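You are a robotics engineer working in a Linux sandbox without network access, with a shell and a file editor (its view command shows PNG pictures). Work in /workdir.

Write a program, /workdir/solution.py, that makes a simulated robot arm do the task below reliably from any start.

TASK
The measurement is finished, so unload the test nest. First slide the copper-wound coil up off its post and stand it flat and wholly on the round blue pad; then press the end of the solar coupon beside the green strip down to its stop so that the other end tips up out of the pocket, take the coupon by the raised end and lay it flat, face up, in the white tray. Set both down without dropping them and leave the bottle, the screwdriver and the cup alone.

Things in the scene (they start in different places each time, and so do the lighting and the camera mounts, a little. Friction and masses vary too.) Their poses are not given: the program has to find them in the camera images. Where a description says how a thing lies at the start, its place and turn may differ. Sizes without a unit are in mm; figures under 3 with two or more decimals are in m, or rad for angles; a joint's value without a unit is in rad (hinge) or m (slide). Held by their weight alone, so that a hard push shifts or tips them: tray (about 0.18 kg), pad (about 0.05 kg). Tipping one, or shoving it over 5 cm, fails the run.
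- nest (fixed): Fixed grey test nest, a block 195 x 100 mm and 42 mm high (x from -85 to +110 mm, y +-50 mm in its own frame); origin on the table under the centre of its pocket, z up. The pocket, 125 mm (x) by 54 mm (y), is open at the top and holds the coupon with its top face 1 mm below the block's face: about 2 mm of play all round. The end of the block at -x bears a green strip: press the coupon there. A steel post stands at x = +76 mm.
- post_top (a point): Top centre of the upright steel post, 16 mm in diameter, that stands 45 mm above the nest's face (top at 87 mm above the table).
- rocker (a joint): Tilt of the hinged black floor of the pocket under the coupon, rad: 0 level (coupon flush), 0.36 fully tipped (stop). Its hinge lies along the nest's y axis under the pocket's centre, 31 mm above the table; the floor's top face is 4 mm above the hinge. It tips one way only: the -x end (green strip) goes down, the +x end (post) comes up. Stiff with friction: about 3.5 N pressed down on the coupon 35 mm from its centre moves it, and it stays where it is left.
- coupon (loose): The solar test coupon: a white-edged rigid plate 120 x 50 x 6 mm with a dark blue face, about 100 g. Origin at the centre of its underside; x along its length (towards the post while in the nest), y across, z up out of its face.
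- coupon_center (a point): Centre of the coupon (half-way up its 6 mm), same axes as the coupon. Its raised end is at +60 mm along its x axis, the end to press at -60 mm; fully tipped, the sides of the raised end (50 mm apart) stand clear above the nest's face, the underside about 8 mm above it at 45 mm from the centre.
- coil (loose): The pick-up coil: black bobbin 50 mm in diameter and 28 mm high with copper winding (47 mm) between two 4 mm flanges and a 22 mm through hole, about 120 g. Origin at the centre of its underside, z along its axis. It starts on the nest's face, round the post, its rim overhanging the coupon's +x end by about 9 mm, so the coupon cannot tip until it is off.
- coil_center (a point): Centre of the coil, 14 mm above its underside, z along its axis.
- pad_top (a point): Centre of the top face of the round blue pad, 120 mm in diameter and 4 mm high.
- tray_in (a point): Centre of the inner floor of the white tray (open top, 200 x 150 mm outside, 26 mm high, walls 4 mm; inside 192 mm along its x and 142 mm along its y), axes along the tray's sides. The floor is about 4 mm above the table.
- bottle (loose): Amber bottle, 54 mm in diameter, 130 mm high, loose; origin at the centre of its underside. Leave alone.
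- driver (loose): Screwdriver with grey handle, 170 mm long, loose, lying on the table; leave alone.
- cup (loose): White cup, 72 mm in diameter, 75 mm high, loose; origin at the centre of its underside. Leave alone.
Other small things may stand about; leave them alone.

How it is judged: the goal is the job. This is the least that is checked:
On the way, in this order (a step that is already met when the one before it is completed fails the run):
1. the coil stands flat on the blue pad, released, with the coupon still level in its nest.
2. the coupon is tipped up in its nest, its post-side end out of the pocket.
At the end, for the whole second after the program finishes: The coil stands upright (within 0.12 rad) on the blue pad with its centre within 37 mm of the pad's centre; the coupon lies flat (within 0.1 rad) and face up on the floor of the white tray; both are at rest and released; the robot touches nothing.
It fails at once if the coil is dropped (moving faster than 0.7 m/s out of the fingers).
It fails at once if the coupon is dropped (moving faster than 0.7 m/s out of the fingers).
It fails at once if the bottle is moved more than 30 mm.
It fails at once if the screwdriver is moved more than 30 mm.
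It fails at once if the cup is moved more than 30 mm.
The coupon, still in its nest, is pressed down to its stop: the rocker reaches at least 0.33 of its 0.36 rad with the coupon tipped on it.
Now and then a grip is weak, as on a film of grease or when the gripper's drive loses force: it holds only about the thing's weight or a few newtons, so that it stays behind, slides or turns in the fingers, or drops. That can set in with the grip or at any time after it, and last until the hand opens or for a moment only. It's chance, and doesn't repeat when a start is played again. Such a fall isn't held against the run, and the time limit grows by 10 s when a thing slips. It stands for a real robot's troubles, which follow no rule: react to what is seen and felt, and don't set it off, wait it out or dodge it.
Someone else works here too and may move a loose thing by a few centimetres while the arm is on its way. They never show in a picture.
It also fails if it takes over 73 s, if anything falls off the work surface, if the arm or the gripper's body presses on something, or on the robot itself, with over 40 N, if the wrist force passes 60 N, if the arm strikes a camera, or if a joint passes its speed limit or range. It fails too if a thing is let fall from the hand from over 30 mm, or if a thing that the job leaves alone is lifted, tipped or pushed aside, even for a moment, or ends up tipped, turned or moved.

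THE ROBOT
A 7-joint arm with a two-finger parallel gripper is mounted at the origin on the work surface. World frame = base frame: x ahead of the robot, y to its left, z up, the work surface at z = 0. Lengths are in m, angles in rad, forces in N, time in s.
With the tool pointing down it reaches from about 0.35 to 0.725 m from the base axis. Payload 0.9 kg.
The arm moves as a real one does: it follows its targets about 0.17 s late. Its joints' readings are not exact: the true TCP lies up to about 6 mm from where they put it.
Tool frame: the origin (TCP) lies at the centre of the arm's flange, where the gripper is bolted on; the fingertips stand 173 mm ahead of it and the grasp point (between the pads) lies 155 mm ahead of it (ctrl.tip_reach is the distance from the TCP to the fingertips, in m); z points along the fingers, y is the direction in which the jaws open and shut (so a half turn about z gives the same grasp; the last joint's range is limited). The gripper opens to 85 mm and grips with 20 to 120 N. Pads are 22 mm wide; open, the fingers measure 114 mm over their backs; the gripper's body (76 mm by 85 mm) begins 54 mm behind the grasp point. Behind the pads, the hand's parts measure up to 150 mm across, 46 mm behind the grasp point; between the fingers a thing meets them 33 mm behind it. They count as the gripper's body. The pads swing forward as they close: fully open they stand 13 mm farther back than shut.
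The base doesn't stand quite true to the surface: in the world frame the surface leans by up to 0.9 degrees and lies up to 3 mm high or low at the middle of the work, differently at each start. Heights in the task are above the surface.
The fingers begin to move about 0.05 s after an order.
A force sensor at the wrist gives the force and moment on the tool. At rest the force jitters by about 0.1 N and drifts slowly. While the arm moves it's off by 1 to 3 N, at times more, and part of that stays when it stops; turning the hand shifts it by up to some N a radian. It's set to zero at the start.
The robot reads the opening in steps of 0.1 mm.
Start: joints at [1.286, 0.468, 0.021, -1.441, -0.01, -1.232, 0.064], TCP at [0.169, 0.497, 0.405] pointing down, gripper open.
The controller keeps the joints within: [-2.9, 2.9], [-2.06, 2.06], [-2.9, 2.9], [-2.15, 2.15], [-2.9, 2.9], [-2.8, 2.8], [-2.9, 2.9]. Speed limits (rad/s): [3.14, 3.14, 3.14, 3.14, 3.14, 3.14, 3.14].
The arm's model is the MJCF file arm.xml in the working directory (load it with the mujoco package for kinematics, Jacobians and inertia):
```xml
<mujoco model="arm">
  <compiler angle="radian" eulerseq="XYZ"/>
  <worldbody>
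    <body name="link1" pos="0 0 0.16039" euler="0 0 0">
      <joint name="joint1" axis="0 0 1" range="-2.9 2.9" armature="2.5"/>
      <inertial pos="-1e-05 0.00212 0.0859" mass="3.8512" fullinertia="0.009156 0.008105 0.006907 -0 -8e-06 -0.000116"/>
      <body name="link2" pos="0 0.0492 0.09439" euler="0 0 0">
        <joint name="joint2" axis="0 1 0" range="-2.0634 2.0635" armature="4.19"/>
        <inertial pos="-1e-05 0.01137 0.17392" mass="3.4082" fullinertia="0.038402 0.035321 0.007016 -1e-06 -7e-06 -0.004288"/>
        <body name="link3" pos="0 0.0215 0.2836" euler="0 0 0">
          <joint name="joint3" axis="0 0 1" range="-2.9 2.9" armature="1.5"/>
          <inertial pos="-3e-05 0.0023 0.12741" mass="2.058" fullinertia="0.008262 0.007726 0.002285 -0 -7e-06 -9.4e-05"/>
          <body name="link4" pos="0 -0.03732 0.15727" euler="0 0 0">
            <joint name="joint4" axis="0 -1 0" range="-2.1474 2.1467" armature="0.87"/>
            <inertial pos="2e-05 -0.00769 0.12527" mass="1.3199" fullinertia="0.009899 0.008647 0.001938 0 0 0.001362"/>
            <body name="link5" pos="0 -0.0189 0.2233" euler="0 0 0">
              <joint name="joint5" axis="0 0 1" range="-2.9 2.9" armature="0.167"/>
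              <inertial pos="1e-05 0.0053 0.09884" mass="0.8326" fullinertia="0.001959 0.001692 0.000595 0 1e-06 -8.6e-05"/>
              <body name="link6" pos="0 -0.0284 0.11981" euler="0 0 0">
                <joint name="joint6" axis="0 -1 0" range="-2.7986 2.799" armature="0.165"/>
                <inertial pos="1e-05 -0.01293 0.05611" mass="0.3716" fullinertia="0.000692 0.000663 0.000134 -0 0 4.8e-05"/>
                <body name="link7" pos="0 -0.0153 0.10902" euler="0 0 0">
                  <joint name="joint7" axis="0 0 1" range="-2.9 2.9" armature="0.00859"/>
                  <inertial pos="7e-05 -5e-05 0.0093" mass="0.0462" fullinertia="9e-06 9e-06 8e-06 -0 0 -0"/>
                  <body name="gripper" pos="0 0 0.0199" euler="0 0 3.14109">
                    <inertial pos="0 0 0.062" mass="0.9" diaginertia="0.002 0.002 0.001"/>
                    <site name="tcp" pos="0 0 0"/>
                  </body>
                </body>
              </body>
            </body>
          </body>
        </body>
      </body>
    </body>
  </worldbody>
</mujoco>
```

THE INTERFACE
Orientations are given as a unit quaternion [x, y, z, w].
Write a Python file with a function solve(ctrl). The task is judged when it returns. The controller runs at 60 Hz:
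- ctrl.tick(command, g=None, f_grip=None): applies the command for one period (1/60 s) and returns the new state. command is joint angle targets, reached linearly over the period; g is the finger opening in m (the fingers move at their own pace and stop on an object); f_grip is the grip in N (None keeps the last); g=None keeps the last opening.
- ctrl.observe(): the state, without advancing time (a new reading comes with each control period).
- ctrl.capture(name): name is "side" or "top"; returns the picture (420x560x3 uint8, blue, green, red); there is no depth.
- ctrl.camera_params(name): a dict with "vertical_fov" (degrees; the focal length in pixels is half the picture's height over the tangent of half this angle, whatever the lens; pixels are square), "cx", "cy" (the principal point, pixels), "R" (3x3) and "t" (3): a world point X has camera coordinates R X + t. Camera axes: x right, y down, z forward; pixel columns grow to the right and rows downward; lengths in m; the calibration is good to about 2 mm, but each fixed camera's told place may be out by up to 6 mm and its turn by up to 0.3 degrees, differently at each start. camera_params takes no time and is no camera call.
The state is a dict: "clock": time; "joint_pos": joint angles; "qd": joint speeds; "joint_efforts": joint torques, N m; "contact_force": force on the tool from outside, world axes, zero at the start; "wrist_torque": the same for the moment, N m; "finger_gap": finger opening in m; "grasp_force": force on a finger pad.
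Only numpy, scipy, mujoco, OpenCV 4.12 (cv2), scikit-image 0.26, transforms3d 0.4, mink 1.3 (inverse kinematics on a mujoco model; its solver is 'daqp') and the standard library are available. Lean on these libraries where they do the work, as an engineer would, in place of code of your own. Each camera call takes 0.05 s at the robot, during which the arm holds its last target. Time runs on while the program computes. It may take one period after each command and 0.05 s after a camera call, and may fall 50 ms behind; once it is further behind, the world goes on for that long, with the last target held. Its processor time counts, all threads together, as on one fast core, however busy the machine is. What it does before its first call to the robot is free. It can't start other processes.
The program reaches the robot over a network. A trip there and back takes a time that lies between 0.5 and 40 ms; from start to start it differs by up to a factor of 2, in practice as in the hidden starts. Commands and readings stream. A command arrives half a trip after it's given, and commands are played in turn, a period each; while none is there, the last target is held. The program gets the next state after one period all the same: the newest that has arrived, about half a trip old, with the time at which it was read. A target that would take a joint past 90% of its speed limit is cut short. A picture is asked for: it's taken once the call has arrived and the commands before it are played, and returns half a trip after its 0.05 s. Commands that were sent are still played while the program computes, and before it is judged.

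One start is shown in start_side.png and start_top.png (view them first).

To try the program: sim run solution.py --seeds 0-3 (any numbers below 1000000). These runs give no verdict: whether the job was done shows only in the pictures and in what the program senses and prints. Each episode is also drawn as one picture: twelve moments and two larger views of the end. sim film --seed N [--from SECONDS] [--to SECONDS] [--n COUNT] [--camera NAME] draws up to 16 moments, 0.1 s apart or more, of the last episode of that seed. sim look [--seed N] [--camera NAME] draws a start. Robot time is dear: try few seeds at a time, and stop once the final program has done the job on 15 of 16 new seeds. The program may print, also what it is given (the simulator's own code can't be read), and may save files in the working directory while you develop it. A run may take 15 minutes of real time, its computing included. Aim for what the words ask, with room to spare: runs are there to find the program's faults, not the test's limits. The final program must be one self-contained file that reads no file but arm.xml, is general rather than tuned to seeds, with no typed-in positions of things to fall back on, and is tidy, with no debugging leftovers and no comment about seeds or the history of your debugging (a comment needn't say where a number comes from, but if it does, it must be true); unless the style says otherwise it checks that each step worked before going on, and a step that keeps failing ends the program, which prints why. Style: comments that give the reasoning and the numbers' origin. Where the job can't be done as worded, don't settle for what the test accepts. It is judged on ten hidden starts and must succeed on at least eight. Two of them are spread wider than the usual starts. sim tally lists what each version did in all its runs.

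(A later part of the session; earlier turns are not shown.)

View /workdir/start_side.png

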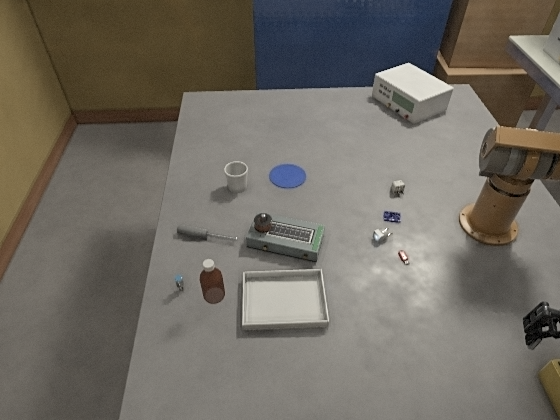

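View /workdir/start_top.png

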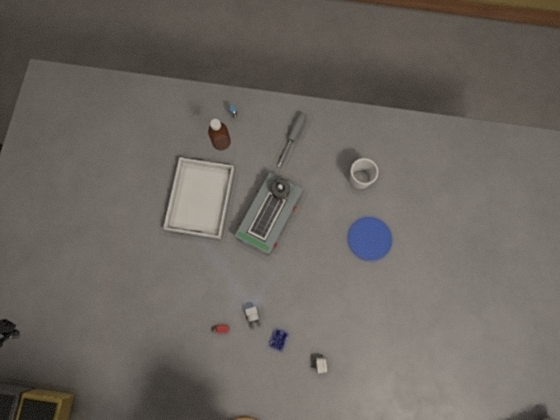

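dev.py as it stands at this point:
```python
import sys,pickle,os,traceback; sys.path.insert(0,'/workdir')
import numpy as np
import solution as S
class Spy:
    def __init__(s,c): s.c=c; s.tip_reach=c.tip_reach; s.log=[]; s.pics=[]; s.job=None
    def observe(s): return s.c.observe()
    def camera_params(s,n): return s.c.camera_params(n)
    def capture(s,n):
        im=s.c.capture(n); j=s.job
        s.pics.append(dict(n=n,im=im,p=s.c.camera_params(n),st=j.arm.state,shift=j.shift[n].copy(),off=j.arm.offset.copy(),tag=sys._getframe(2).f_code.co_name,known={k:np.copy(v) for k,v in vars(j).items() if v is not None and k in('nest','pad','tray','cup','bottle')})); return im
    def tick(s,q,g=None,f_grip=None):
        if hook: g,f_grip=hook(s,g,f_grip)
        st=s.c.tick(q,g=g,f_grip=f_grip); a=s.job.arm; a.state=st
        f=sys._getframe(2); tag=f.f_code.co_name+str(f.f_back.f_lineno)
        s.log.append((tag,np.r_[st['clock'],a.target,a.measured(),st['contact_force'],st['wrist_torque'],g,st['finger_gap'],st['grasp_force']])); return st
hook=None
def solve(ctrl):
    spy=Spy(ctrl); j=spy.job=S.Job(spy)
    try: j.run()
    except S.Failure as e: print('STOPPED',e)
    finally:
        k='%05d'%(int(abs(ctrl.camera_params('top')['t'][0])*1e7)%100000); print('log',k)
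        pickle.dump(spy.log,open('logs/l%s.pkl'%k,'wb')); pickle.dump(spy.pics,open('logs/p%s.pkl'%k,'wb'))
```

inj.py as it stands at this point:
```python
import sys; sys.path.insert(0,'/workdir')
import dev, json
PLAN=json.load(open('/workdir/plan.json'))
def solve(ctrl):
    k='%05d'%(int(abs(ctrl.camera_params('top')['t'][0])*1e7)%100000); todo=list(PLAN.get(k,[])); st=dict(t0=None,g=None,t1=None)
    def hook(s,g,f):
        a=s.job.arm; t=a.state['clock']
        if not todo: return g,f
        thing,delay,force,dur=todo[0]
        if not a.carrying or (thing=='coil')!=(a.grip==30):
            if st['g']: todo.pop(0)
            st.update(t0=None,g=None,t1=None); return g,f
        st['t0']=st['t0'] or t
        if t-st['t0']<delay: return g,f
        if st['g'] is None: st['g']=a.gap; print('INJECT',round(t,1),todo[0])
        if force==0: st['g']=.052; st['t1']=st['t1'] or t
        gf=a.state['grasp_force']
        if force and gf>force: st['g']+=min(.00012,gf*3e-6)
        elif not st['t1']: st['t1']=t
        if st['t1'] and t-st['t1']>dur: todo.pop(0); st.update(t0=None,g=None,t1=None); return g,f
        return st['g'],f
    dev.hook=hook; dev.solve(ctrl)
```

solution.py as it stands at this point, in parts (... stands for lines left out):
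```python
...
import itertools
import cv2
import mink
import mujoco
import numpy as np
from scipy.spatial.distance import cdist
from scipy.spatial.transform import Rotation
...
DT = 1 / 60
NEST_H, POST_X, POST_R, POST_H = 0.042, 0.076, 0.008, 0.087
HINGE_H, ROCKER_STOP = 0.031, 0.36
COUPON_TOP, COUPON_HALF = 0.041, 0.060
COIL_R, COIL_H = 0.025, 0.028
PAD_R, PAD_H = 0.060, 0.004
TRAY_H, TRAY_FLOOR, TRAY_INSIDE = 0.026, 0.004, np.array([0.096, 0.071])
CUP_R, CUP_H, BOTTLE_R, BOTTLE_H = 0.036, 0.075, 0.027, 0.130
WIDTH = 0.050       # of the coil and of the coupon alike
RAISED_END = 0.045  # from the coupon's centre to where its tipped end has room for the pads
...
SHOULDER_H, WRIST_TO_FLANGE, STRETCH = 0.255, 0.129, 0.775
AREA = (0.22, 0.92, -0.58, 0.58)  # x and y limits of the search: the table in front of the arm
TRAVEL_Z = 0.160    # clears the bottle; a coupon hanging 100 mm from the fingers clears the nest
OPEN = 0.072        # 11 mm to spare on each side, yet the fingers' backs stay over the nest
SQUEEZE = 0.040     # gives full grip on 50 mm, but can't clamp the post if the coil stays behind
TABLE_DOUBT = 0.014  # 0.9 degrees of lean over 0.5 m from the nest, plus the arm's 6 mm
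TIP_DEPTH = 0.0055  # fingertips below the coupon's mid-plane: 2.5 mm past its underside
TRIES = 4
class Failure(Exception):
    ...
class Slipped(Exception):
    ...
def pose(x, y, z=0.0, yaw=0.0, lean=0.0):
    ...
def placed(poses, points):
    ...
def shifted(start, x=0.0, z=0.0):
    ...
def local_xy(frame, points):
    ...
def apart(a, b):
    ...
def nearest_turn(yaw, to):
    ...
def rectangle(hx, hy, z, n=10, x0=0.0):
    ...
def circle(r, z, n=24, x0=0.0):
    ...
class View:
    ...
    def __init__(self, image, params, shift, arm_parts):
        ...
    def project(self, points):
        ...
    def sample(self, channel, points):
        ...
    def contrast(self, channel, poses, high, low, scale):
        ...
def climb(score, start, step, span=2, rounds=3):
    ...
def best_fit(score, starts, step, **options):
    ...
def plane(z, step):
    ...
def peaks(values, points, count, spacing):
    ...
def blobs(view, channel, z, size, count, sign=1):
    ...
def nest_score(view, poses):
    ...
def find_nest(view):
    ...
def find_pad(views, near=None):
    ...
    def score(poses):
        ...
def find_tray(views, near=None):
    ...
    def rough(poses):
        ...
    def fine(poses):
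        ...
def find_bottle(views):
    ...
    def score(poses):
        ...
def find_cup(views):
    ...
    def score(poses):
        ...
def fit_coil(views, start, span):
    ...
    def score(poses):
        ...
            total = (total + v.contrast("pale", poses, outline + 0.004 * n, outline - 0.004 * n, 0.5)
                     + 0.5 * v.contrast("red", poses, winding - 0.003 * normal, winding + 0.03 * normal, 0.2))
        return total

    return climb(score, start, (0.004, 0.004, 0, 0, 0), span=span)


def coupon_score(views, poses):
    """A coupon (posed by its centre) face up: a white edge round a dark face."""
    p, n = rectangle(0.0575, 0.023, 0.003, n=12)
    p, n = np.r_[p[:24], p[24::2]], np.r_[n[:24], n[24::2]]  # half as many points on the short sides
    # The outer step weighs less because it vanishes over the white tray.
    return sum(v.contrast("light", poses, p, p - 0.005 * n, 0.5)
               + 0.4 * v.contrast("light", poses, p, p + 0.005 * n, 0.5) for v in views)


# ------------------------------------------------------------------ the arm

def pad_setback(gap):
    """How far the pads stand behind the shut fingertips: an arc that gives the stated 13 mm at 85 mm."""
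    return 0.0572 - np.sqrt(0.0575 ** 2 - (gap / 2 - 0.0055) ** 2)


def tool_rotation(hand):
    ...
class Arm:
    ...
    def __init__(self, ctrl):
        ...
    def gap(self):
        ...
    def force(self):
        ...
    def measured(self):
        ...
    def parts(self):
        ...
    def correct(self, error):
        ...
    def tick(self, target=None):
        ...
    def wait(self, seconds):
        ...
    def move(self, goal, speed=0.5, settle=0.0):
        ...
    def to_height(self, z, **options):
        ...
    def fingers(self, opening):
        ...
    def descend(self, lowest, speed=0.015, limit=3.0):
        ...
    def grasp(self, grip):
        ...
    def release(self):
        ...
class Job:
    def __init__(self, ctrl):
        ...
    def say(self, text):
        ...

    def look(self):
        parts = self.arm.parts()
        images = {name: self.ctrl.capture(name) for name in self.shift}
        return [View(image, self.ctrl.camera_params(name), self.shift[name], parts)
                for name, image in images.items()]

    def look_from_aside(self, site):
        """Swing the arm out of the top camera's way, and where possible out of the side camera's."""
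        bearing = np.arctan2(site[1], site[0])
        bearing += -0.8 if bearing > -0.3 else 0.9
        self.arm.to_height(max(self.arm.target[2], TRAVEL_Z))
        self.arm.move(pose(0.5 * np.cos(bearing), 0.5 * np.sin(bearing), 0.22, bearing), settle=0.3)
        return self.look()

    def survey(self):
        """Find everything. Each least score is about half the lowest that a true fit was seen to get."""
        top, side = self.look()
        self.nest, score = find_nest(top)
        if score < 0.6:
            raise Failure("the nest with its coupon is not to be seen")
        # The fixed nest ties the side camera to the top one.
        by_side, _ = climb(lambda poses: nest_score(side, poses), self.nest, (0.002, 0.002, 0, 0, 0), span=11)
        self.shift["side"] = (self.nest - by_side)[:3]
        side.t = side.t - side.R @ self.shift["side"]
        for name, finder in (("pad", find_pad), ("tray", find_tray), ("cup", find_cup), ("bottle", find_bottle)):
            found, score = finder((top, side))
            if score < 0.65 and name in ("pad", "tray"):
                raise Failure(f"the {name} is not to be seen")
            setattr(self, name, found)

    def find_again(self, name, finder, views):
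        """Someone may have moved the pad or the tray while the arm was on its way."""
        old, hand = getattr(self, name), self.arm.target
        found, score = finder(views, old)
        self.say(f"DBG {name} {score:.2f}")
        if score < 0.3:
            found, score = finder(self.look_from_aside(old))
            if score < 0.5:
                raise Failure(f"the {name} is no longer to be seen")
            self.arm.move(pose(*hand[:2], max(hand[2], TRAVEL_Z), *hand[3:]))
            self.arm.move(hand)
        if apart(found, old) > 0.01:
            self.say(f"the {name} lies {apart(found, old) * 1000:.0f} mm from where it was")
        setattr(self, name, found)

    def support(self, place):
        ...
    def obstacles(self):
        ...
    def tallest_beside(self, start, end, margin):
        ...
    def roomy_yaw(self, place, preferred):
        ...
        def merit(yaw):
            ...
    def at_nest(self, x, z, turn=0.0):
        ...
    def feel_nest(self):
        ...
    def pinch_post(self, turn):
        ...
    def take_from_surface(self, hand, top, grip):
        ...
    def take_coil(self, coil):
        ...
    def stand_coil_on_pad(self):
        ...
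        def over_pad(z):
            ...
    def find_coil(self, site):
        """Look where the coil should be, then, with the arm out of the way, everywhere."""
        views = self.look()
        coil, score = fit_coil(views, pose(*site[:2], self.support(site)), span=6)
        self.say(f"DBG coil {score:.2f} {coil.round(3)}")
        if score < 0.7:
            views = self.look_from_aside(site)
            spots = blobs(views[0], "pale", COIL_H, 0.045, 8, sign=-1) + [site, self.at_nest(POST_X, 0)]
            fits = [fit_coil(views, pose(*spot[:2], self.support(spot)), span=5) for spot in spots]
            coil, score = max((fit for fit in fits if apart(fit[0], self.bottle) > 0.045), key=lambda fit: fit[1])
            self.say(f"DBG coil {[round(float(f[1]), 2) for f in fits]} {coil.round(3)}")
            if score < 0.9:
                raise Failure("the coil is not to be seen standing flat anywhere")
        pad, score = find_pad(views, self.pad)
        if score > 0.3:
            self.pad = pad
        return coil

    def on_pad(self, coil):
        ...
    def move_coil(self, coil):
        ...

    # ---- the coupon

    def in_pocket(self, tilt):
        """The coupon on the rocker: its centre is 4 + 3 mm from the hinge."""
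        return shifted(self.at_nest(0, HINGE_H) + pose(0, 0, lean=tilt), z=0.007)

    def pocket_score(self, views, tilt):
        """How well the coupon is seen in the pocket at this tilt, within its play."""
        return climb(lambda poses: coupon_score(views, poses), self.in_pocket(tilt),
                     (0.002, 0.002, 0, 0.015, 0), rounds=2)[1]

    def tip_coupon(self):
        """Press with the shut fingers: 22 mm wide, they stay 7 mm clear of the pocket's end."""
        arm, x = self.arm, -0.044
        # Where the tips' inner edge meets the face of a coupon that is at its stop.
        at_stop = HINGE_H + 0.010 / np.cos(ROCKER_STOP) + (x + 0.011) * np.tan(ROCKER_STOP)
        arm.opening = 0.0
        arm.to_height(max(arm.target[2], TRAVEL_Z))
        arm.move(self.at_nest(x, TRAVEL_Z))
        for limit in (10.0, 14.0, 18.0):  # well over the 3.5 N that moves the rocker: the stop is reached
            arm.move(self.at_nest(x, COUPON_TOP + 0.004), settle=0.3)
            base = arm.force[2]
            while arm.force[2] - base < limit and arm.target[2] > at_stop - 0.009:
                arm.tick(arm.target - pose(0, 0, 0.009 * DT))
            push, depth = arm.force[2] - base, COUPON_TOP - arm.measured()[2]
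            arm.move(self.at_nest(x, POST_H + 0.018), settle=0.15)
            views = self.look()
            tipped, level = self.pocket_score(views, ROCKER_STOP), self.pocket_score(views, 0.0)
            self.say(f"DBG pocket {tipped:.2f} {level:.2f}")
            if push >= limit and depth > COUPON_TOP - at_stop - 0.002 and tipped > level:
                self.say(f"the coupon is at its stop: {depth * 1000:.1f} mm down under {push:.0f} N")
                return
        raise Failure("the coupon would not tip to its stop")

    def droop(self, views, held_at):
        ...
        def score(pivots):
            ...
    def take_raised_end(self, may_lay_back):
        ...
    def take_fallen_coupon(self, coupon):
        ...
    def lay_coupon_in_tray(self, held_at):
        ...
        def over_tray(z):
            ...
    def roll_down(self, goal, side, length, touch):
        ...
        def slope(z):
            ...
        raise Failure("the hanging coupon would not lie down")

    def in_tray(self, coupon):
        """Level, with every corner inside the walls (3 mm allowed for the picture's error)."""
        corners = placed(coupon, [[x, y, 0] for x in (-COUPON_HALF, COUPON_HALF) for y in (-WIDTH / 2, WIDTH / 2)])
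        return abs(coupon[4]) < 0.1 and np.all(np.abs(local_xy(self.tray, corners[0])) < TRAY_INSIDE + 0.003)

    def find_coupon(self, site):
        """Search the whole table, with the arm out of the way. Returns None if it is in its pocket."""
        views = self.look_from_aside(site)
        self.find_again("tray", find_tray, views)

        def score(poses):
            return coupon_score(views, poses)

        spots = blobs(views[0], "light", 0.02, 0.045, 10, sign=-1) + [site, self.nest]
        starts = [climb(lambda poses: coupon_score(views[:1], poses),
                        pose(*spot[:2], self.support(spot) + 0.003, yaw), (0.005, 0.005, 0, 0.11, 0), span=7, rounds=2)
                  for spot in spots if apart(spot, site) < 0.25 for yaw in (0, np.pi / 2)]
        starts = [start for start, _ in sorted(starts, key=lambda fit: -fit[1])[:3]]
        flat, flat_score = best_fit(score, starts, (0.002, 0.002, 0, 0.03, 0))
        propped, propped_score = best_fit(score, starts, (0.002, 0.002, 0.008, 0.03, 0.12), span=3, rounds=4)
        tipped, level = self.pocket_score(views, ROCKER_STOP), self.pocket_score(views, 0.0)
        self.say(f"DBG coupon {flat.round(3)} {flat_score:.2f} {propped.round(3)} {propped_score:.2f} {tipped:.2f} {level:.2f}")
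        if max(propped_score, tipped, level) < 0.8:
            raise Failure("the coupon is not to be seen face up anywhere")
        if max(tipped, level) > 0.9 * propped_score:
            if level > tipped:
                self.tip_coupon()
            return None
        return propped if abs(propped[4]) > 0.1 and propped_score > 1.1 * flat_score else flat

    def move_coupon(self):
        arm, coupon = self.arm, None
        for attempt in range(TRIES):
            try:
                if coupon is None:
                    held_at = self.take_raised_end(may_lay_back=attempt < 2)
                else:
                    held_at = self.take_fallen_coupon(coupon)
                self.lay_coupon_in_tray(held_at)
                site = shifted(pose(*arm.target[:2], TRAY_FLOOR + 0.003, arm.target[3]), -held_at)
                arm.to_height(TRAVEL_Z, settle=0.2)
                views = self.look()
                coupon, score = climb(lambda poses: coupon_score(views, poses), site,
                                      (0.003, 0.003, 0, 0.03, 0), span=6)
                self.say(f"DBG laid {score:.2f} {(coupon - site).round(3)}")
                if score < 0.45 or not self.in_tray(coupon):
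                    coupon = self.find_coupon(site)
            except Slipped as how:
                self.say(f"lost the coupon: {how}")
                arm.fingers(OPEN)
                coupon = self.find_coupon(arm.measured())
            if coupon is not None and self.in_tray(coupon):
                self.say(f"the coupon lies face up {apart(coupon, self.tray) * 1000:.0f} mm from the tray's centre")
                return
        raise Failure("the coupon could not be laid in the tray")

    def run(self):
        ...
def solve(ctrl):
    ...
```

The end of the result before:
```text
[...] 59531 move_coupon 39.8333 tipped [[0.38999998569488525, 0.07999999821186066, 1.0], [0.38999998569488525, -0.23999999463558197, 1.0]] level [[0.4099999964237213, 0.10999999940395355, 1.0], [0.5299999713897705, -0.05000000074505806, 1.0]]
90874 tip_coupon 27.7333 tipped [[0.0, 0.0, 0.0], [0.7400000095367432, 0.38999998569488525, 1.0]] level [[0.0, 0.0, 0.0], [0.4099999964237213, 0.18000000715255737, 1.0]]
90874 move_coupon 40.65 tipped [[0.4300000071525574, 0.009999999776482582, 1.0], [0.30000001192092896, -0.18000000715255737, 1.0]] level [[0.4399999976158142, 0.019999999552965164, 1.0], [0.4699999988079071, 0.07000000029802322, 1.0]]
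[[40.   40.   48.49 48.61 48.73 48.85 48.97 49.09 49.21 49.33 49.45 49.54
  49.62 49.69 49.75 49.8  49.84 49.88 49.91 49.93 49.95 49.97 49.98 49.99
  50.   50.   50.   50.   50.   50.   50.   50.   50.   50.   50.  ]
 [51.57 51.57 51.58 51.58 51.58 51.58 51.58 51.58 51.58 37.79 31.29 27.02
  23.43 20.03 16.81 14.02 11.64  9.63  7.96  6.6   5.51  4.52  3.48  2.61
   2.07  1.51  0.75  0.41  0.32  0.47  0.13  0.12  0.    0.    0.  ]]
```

```bash
cd /workdir; python - <<'E'
s=open('solution.py').read()
a=s.index("def coupon_score("); b=s.index("# ------------------------------------------------------------------ the arm")
s=s[:a]+'''def edge_step(view, poses, outwards):
    """How much the coupon's white edge outshines what lies this far outside it (inside if negative)."""
    p, n = rectangle(0.0575, 0.023, 0.003, n=12)
    p, n = np.r_[p[:24], p[24::2]], np.r_[n[:24], n[24::2]]  # half as many points on the short sides
    return view.contrast("light", poses, p, p + outwards * n, 0.5)


def coupon_score(views, poses):
    """A coupon, posed by its centre, face up. The outer step weighs less: it vanishes over the white tray."""
    return sum(edge_step(v, poses, -0.005) + 0.4 * edge_step(v, poses, 0.005) for v in views)


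def shows_coupon(views, where):
    """In the pictures the dark face gave 0.6 to 0.9, the empty pocket or the white back at most 0.53."""
    return any(edge_step(v, where, -0.005)[0] > 0.57 for v in views)


'''+s[b:]
a=s.index("    def look_from_aside("); b=s.index("    def survey(")
s=s[:a]+'''    def look_from_aside(self):
        """Swing the arm to the nearer side, about as far as it starts, where it hides none of the work."""
        bearing = np.copysign(1.2, self.arm.target[1])
        self.arm.to_height(max(self.arm.target[2], TRAVEL_Z))
        self.arm.move(pose(0.52 * np.cos(bearing), 0.52 * np.sin(bearing), 0.23, bearing / 2), speed=0.7, settle=0.25)
        return self.look()

'''+s[b:]
s=s.replace("look_from_aside(old)","look_from_aside()").replace("look_from_aside(site)","look_from_aside()")
a=s.index("    def pocket_score("); b=s.index("    def tip_coupon(")
s=s[:a]+'''    def fit_in_pocket(self, views, tilt):
        """The best fit of the coupon at this tilt, within the pocket's play."""
        return climb(lambda poses: coupon_score(views, poses), self.in_pocket(tilt),
                     (0.002, 0.002, 0, 0.015, 0), rounds=2)

'''+s[b:]
s=s.replace('''            tipped, level = self.pocket_score(views, ROCKER_STOP), self.pocket_score(views, 0.0)
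            self.say(f"DBG pocket''','''            tipped, level = (self.fit_in_pocket(views, tilt)[1] for tilt in (ROCKER_STOP, 0.0))
            self.say(f"DBG pocket''')
a=s.index("    def find_coupon("); b=s.index("    def move_coupon(")
s=s[:a]+'''    def find_coupon(self, site):
        """Find the coupon after it was lost near `site`. Returns None if it lies tipped in its pocket."""
        self.arm.to_height(max(self.arm.target[2], POST_H + 0.018), settle=0.2)
        views = self.look()
        (tipped, tipped_score), (_, level_score) = (self.fit_in_pocket(views, tilt) for tilt in (ROCKER_STOP, 0.0))
        if shows_coupon(views, tipped) and tipped_score > level_score:
            return None
        views = self.look_from_aside()
        self.find_again("tray", find_tray, views)

        def score(poses):
            return coupon_score(views, poses)

        spots = blobs(views[0], "light", 0.02, 0.045, 8, sign=-1) + [site, self.nest]
        rough = [climb(lambda poses: edge_step(views[0], poses, -0.006),
                       pose(*spot[:2], self.support(spot) + 0.003, yaw), (0.005, 0.005, 0, 0.13, 0), span=6, rounds=2)
                 for spot in spots if apart(spot, site) < 0.25 or spot is self.nest for yaw in (0, np.pi / 2)]
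        starts = [start for start, _ in sorted(rough, key=lambda fit: -fit[1])[:2]]
        flat, flat_score = best_fit(score, starts, (0.002, 0.002, 0, 0.03, 0))
        propped, propped_score = best_fit(score, starts, (0.002, 0.002, 0.008, 0.03, 0.12), span=3)
        (tipped, tipped_score), (level, level_score) = (self.fit_in_pocket(views, tilt) for tilt in (ROCKER_STOP, 0.0))
        self.say(f"DBG coupon {flat.round(3)} {flat_score:.2f} {propped.round(3)} {propped_score:.2f} {tipped_score:.2f} {level_score:.2f}")
        if max(tipped_score, level_score) > 0.9 * propped_score and shows_coupon(views, level if level_score > tipped_score else tipped):
            if level_score > tipped_score:
                self.tip_coupon()
            return None
        coupon = propped if abs(propped[4]) > 0.1 and propped_score > 1.1 * flat_score else flat
        if not shows_coupon(views, coupon):
            raise Failure("the coupon is not to be seen face up anywhere")
        return coupon

'''+s[b:]
s=s.replace("if score < 0.45 or not self.in_tray(coupon):","if not (shows_coupon(views, coupon) and self.in_tray(coupon)):")
open('solution.py','w').write(s)
s=open('inj.py').read()
s=s.replace('''        if force==0: st['g']=.052; st['t1']=st['t1'] or t
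        gf=a.state['grasp_force']
        if force and gf>force: st['g']+=min(.00012,gf*3e-6)
        elif not st['t1']: st['t1']=t
''','''        st['g']=force/1e3; st['t1']=st['t1'] or t
''')
open('inj.py','w').write(s)
E
sim run dev.py --seeds 100-115 > out1.txt; grep -v 'drawn\|DBG' out1.txt; cat > ev.py <<'E'
import re,sys,pickle,numpy as np
t=open(sys.argv[1]).read()
for sd,k in re.findall(r'seed (\d+): ran.*?log (\d+)',t,re.S):
    L=np.array([l[1] for l in pickle.load(open(f'logs/l{k}.pkl','rb'))]); c=L[:,17]<=.04001; c&=L[:,17]>.0399; c&=L[:,18]>.042
    e=np.flatnonzero(np.diff(c.astype(int))); o=[]
    for a,b in zip(e[::2],e[1::2]):
        if b-a>10: g=L[a+3:b,19]; o.append('%.1f-%.1f gap %.1f-%.1f F '%(L[a,0],L[b,0],L[a+3:b,18].min()*1e3,L[a+3:b,18].max()*1e3)+' '.join('%d'%x for x in g[::25]))
    print(sd,k,*o,sep='\n     ')
E
python ev.py out1.txt; grep 'DBG droop' out1.txt | awk '{printf "%s:%s ",$5,$NF}'
```

```text
seed 100: ran (38.08 s, 0.36 s of it while the program computed)
  peaks (forces smoothed over 0.04 s; joint_speed as a share of its limit): {'wrist_N': 19.25, 'joint_speed': 0.57}
  printed:
     10.9 s  nest felt [ 1.1 10.5 -3.3] mm from where it was seen
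     20.2 s  the coil stands 2 mm from the pad's centre
     25.7 s  the coupon is at its stop: 12.4 mm down under 11 N
     36.5 s  the coupon lies face up 4 mm from the tray's centre
     36.5 s  done
    log 63283
seed 101: ran (40.94 s, 0.36 s of it while the program computed)
  peaks (forces smoothed over 0.04 s; joint_speed as a share of its limit): {'wrist_N': 17.18, 'joint_speed': 0.57}
  printed:
     12.2 s  nest felt [-0.5  2.3 -6. ] mm from where it was seen
     21.9 s  the coil stands 4 mm from the pad's centre
     27.7 s  the coupon is at its stop: 14.0 mm down under 11 N
     39.4 s  the coupon lies face up 2 mm from the tray's centre
     39.4 s  done
    log 19770
seed 102: ran (41.44 s, 0.42 s of it while the program computed)
  peaks (forces smoothed over 0.04 s; joint_speed as a share of its limit): {'wrist_N': 16.5, 'joint_speed': 0.57}; upsets: ['pad was moved 26 mm at 16.1 s']
  printed:
     11.5 s  nest felt [-5.7 -2.  -4.7] mm from where it was seen
     17.4 s  the pad lies 26 mm from where it was
     22.2 s  the coil stands 4 mm from the pad's centre
     28.2 s  the coupon is at its stop: 12.7 mm down under 11 N
     39.8 s  the coupon lies face up 3 mm from the tray's centre
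     39.8 s  done
    log 51733
seed 103: ran (41.66 s, 0.36 s of it while the program computed)
  peaks (forces smoothed over 0.04 s; joint_speed as a share of its limit): {'wrist_N': 15.93, 'joint_speed': 0.57}; upsets: ['pad was moved 18 mm at 1.8 s']
  printed:
     11.3 s  nest felt [-1.3 -6.5 -6.1] mm from where it was seen
     17.2 s  the pad lies 18 mm from where it was
     21.8 s  the coil stands 3 mm from the pad's centre
     27.2 s  the coupon is at its stop: 13.3 mm down under 10 N
     40.1 s  the coupon lies face up 6 mm from the tray's centre
     40.1 s  done
    log 22474
seed 104: ran (45.39 s, 0.35 s of it while the program computed)
  peaks (forces smoothed over 0.04 s; joint_speed as a share of its limit): {'wrist_N': 19.21, 'joint_speed': 0.57}
  printed:
     11.7 s  nest felt [ 4.5 -0.5 -2.8] mm from where it was seen
     14.3 s  lost the coil: the fingers closed on nothing
     26.0 s  the coil stands 2 mm from the pad's centre
     31.8 s  the coupon is at its stop: 12.4 mm down under 11 N
     43.8 s  the coupon lies face up 4 mm from the tray's centre
     43.8 s  done
    log 28426
seed 105: ran (39.64 s, 0.35 s of it while the program computed)
  peaks (forces smoothed over 0.04 s; joint_speed as a share of its limit): {'wrist_N': 17.43, 'joint_speed': 0.57}; upsets: ['pad was moved 29 mm at 1.8 s']
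  printed:
     11.3 s  nest felt [-7.2 -4.  -0.8] mm from where it was seen
     16.6 s  the pad lies 28 mm from where it was
     21.1 s  the coil stands 3 mm from the pad's centre
     26.5 s  the coupon is at its stop: 12.3 mm down under 11 N
     38.1 s  the coupon lies face up 4 mm from the tray's centre
     38.1 s  done
    log 87685
seed 106: ran (40.62 s, 0.34 s of it while the program computed)
  peaks (forces smoothed over 0.04 s; joint_speed as a share of its limit): {'wrist_N': 16.29, 'joint_speed': 0.57}
  printed:
     11.8 s  nest felt [-0.1  6.3 -4. ] mm from where it was seen
     21.8 s  the coil stands 5 mm from the pad's centre
     27.5 s  the coupon is at its stop: 13.3 mm down under 11 N
     39.0 s  the coupon lies face up 3 mm from the tray's centre
     39.0 s  done
    log 26247
seed 107: ran (39.86 s, 0.38 s of it while the program computed)
  peaks (forces smoothed over 0.04 s; joint_speed as a share of its limit): {'wrist_N': 19.6, 'joint_speed': 0.57}
  printed:
     11.1 s  nest felt [-1.5  9.5 -3. ] mm from where it was seen
     21.0 s  the coil stands 1 mm from the pad's centre
     26.8 s  the coupon is at its stop: 12.5 mm down under 10 N
     38.3 s  the coupon lies face up 0 mm from the tray's centre
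     38.3 s  done
    log 21134
seed 108: ran (39.88 s, 0.34 s of it while the program computed)
  peaks (forces smoothed over 0.04 s; joint_speed as a share of its limit): {'wrist_N': 19.03, 'joint_speed': 0.57}; upsets: ['pad was moved 27 mm at 2.0 s']
  printed:
     11.7 s  nest felt [-0.   5.8 -2.4] mm from where it was seen
     16.4 s  the pad lies 27 mm from where it was
     21.0 s  the coil stands 2 mm from the pad's centre
     26.4 s  the coupon is at its stop: 13.7 mm down under 11 N
     38.3 s  the coupon lies face up 6 mm from the tray's centre
     38.3 s  done
    log 39201
seed 109: ran (44.41 s, 0.37 s of it while the program computed)
  peaks (forces smoothed over 0.04 s; joint_speed as a share of its limit): {'wrist_N': 22.55, 'joint_speed': 0.58}
  printed:
     14.1 s  nest felt [ 1.9 12.4 -2.5] mm from where it was seen
     25.7 s  the coil stands 2 mm from the pad's centre
     31.0 s  the coupon is at its stop: 13.7 mm down under 11 N
     42.8 s  the coupon lies face up 8 mm from the tray's centre
     42.8 s  done
    log 12339
seed 110: ran (39.47 s, 0.35 s of it while the program computed)
  peaks (forces smoothed over 0.04 s; joint_speed as a share of its limit): {'wrist_N': 17.66, 'joint_speed': 0.57}
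  printed:
     11.1 s  nest felt [10.6  2.5 -3.6] mm from where it was seen
     20.5 s  the coil stands 2 mm from the pad's centre
     25.9 s  the coupon is at its stop: 14.0 mm down under 10 N
     32.5 s  the tray lies 12 mm from where it was
     37.9 s  the coupon lies face up 3 mm from the tray's centre
     37.9 s  done
    log 15522
seed 111: ran (46.86 s, 0.34 s of it while the program computed)
  peaks (forces smoothed over 0.04 s; joint_speed as a share of its limit): {'wrist_N': 16.81, 'joint_speed': 0.58}
  printed:
     14.9 s  nest felt [-0.9 11.7 -1.1] mm from where it was seen
     27.9 s  the coil stands 5 mm from the pad's centre
     34.0 s  the coupon is at its stop: 12.9 mm down under 10 N
     45.2 s  the coupon lies face up 4 mm from the tray's centre
     45.2 s  done
    log 64369
seed 112: ran (41.86 s, 0.36 s of it while the program computed)
  peaks (forces smoothed over 0.04 s; joint_speed as a share of its limit): {'wrist_N': 15.38, 'joint_speed': 0.57}
  printed:
     12.3 s  nest felt [-0.4 -2.5 -6.3] mm from where it was seen
     23.2 s  the coil stands 3 mm from the pad's centre
     28.8 s  the coupon is at its stop: 13.7 mm down under 10 N
     40.3 s  the coupon lies face up 4 mm from the tray's centre
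     40.3 s  done
    log 88009
seed 113: ran (40.47 s, 0.38 s of it while the program computed)
  peaks (forces smoothed over 0.04 s; joint_speed as a share of its limit): {'wrist_N': 22.29, 'joint_speed': 0.57}
  printed:
     11.8 s  nest felt [-5.  -0.2 -1. ] mm from where it was seen
     21.7 s  the coil stands 1 mm from the pad's centre
     27.3 s  the coupon is at its stop: 12.5 mm down under 10 N
     38.9 s  the coupon lies face up 2 mm from the tray's centre
     38.9 s  done
    log 76718
seed 114: ran (40.89 s, 0.35 s of it while the program computed)
  peaks (forces smoothed over 0.04 s; joint_speed as a share of its limit): {'wrist_N': 19.51, 'joint_speed': 0.57}
  printed:
     11.5 s  nest felt [ 3.7  9.8 -4.5] mm from where it was seen
     22.1 s  the coil stands 3 mm from the pad's centre
     28.1 s  the coupon is at its stop: 13.6 mm down under 11 N
     39.3 s  the coupon lies face up 5 mm from the tray's centre
     39.3 s  done
    log 04431
seed 115: ran (40.05 s, 0.35 s of it while the program computed)
  peaks (forces smoothed over 0.04 s; joint_speed as a share of its limit): {'wrist_N': 15.38, 'joint_speed': 0.57}
  printed:
     12.3 s  nest felt [ 0.8  2.8 -4.8] mm from where it was seen
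     21.7 s  the coil stands 2 mm from the pad's centre
     27.1 s  the coupon is at its stop: 12.6 mm down under 10 N
     38.5 s  the coupon lies face up 2 mm from the tray's centre
     38.5 s  done
    log 47752
16 run
100
     63283
     12.4-18.7 gap 48.2-48.5 F 27 27 31 31 31 31 31 31 31 31 31 31 31 31 31
     28.2-35.0 gap 48.2-48.6 F 50 50 51 51 51 51 51 51 51 51 51 36 36 36 36 36
101
     19770
     13.8-20.3 gap 48.4-48.5 F 28 28 31 31 31 31 31 31 31 31 31 31 31 31 31 31
     30.1-37.8 gap 48.4-48.4 F 50 51 51 51 51 51 51 51 51 51 51 51 51 51 51 51 51 51
102
     51733
     13.2-20.6 gap 47.8-48.0 F 29 29 31 31 31 31 31 31 31 31 31 31 31 31 31 31 31 31
     30.7-38.2 gap 48.4-48.4 F 50 50 51 51 51 51 51 51 51 51 51 51 51 51 51 51 51
103
     22474
     12.9-20.1 gap 48.0-48.1 F 28 28 31 31 31 31 31 31 31 31 31 31 31 31 31 31 31
     29.6-38.5 gap 48.4-48.4 F 50 51 51 51 51 51 51 51 51 51 51 51 51 51 51 51 51 51 51 51 51
104
     28426
     13.3-14.2 gap 44.9-48.6 F 29 4 4
     17.2-24.4 gap 47.8-48.0 F 28 28 32 32 32 32 32 32 32 32 32 32 32 32 32 32 32
     34.2-42.2 gap 48.4-48.4 F 50 50 51 51 51 51 51 51 51 51 51 51 51 51 51 51 51 51 57
105
     87685
     12.9-19.5 gap 48.0-48.1 F 29 29 31 31 31 31 31 31 31 31 31 31 31 31 31 31
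     28.9-36.5 gap 48.2-49.1 F 50 33 28 54 54 54 54 54 54 54 54 54 54 54 54 54 54 59
106
     26247
     13.4-20.2 gap 47.8-48.9 F 28 25 31 31 31 31 31 31 31 31 31 31 31 31 31 31
     29.9-37.5 gap 48.4-48.4 F 50 51 51 51 51 51 51 51 51 51 51 51 51 51 51 51 51 58
107
     21134
     12.7-19.4 gap 48.0-48.2 F 28 28 31 31 31 31 31 31 31 31 31 31 31 31 31 31
     29.2-36.8 gap 48.4-50.0 F 50 50 51 51 51 51 51 51 51 51 51 51 51 51 6 6 6 7
108
     39201
     13.3-19.4 gap 48.0-48.1 F 28 28 30 30 30 30 30 30 30 30 30 30 30 30 32
     28.9-36.7 gap 48.4-48.4 F 50 50 51 51 51 51 51 51 51 51 51 51 51 51 51 51 51 51
109
     12339
     18.0-24.1 gap 48.2-48.5 F 28 29 31 31 31 31 31 31 31 31 31 31 31 31 33
     33.5-41.3 gap 48.4-48.4 F 50 50 51 51 51 51 51 51 51 51 51 51 51 51 51 51 51 51
110
     15522
     12.7-18.9 gap 48.1-48.4 F 28 28 31 31 31 31 31 31 31 31 31 31 31 31 31
     28.4-36.3 gap 48.4-49.3 F 50 51 51 51 51 51 51 51 51 51 51 29 29 29 29 29 30 30 35
111
     64369
     18.8-26.2 gap 48.1-48.4 F 28 28 31 31 31 31 31 31 31 31 31 31 31 31 31 31 31 31
     36.4-43.6 gap 48.4-48.4 F 50 51 51 51 51 51 51 51 51 51 51 51 51 51 51 51 56
112
     88009
     14.0-21.6 gap 48.2-48.5 F 28 28 31 31 31 31 31 31 31 31 31 31 31 31 31 31 31 31
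     31.2-38.7 gap 48.4-48.4 F 50 51 51 51 51 51 51 51 51 51 51 51 51 51 51 51 51 60
113
     76718
     13.4-20.1 gap 48.2-48.5 F 28 28 31 31 31 31 31 31 31 31 31 31 31 31 31 31
     29.7-37.3 gap 48.4-48.4 F 50 51 51 51 51 51 51 51 51 51 51 51 51 51 51 51 51 57
114
     04431
     13.0-20.5 gap 48.4-48.5 F 27 28 31 31 31 31 31 31 31 31 31 31 31 31 31 31 31 31
     30.6-37.7 gap 48.4-48.4 F 50 50 51 51 51 51 51 51 51 51 51 51 51 51 51 51 59
115
     47752
     13.9-20.2 gap 48.1-48.4 F 28 28 31 31 31 31 31 31 31 31 31 31 31 31 31
     29.6-36.9 gap 48.4-48.4 F 50 51 51 51 51 51 51 51 51 51 51 51 48 48 48 48 48
0.87:] 1.12:] 0.58:0.044] 0.72:] 0.74:] 1.15:] 0.58:] 0.54:] 0.68:-0.016] 0.43:] 0.65:-0.004] 0.60:0.044] 0.74:-0.004] 0.51:] 0.62:-0.016] 1.17:-0.016] 0.62:-0.016] 0.55:] 0.70:] 0.43:] 0.52:-0.004] 0.98:] 0.49:-0.016] 0.41:-0.004] 0.64:] 0.56:] 0.58:-0.004] 0.47:-0.004] 0.53:] 0.54:] 0.58:] 0.79:]
```

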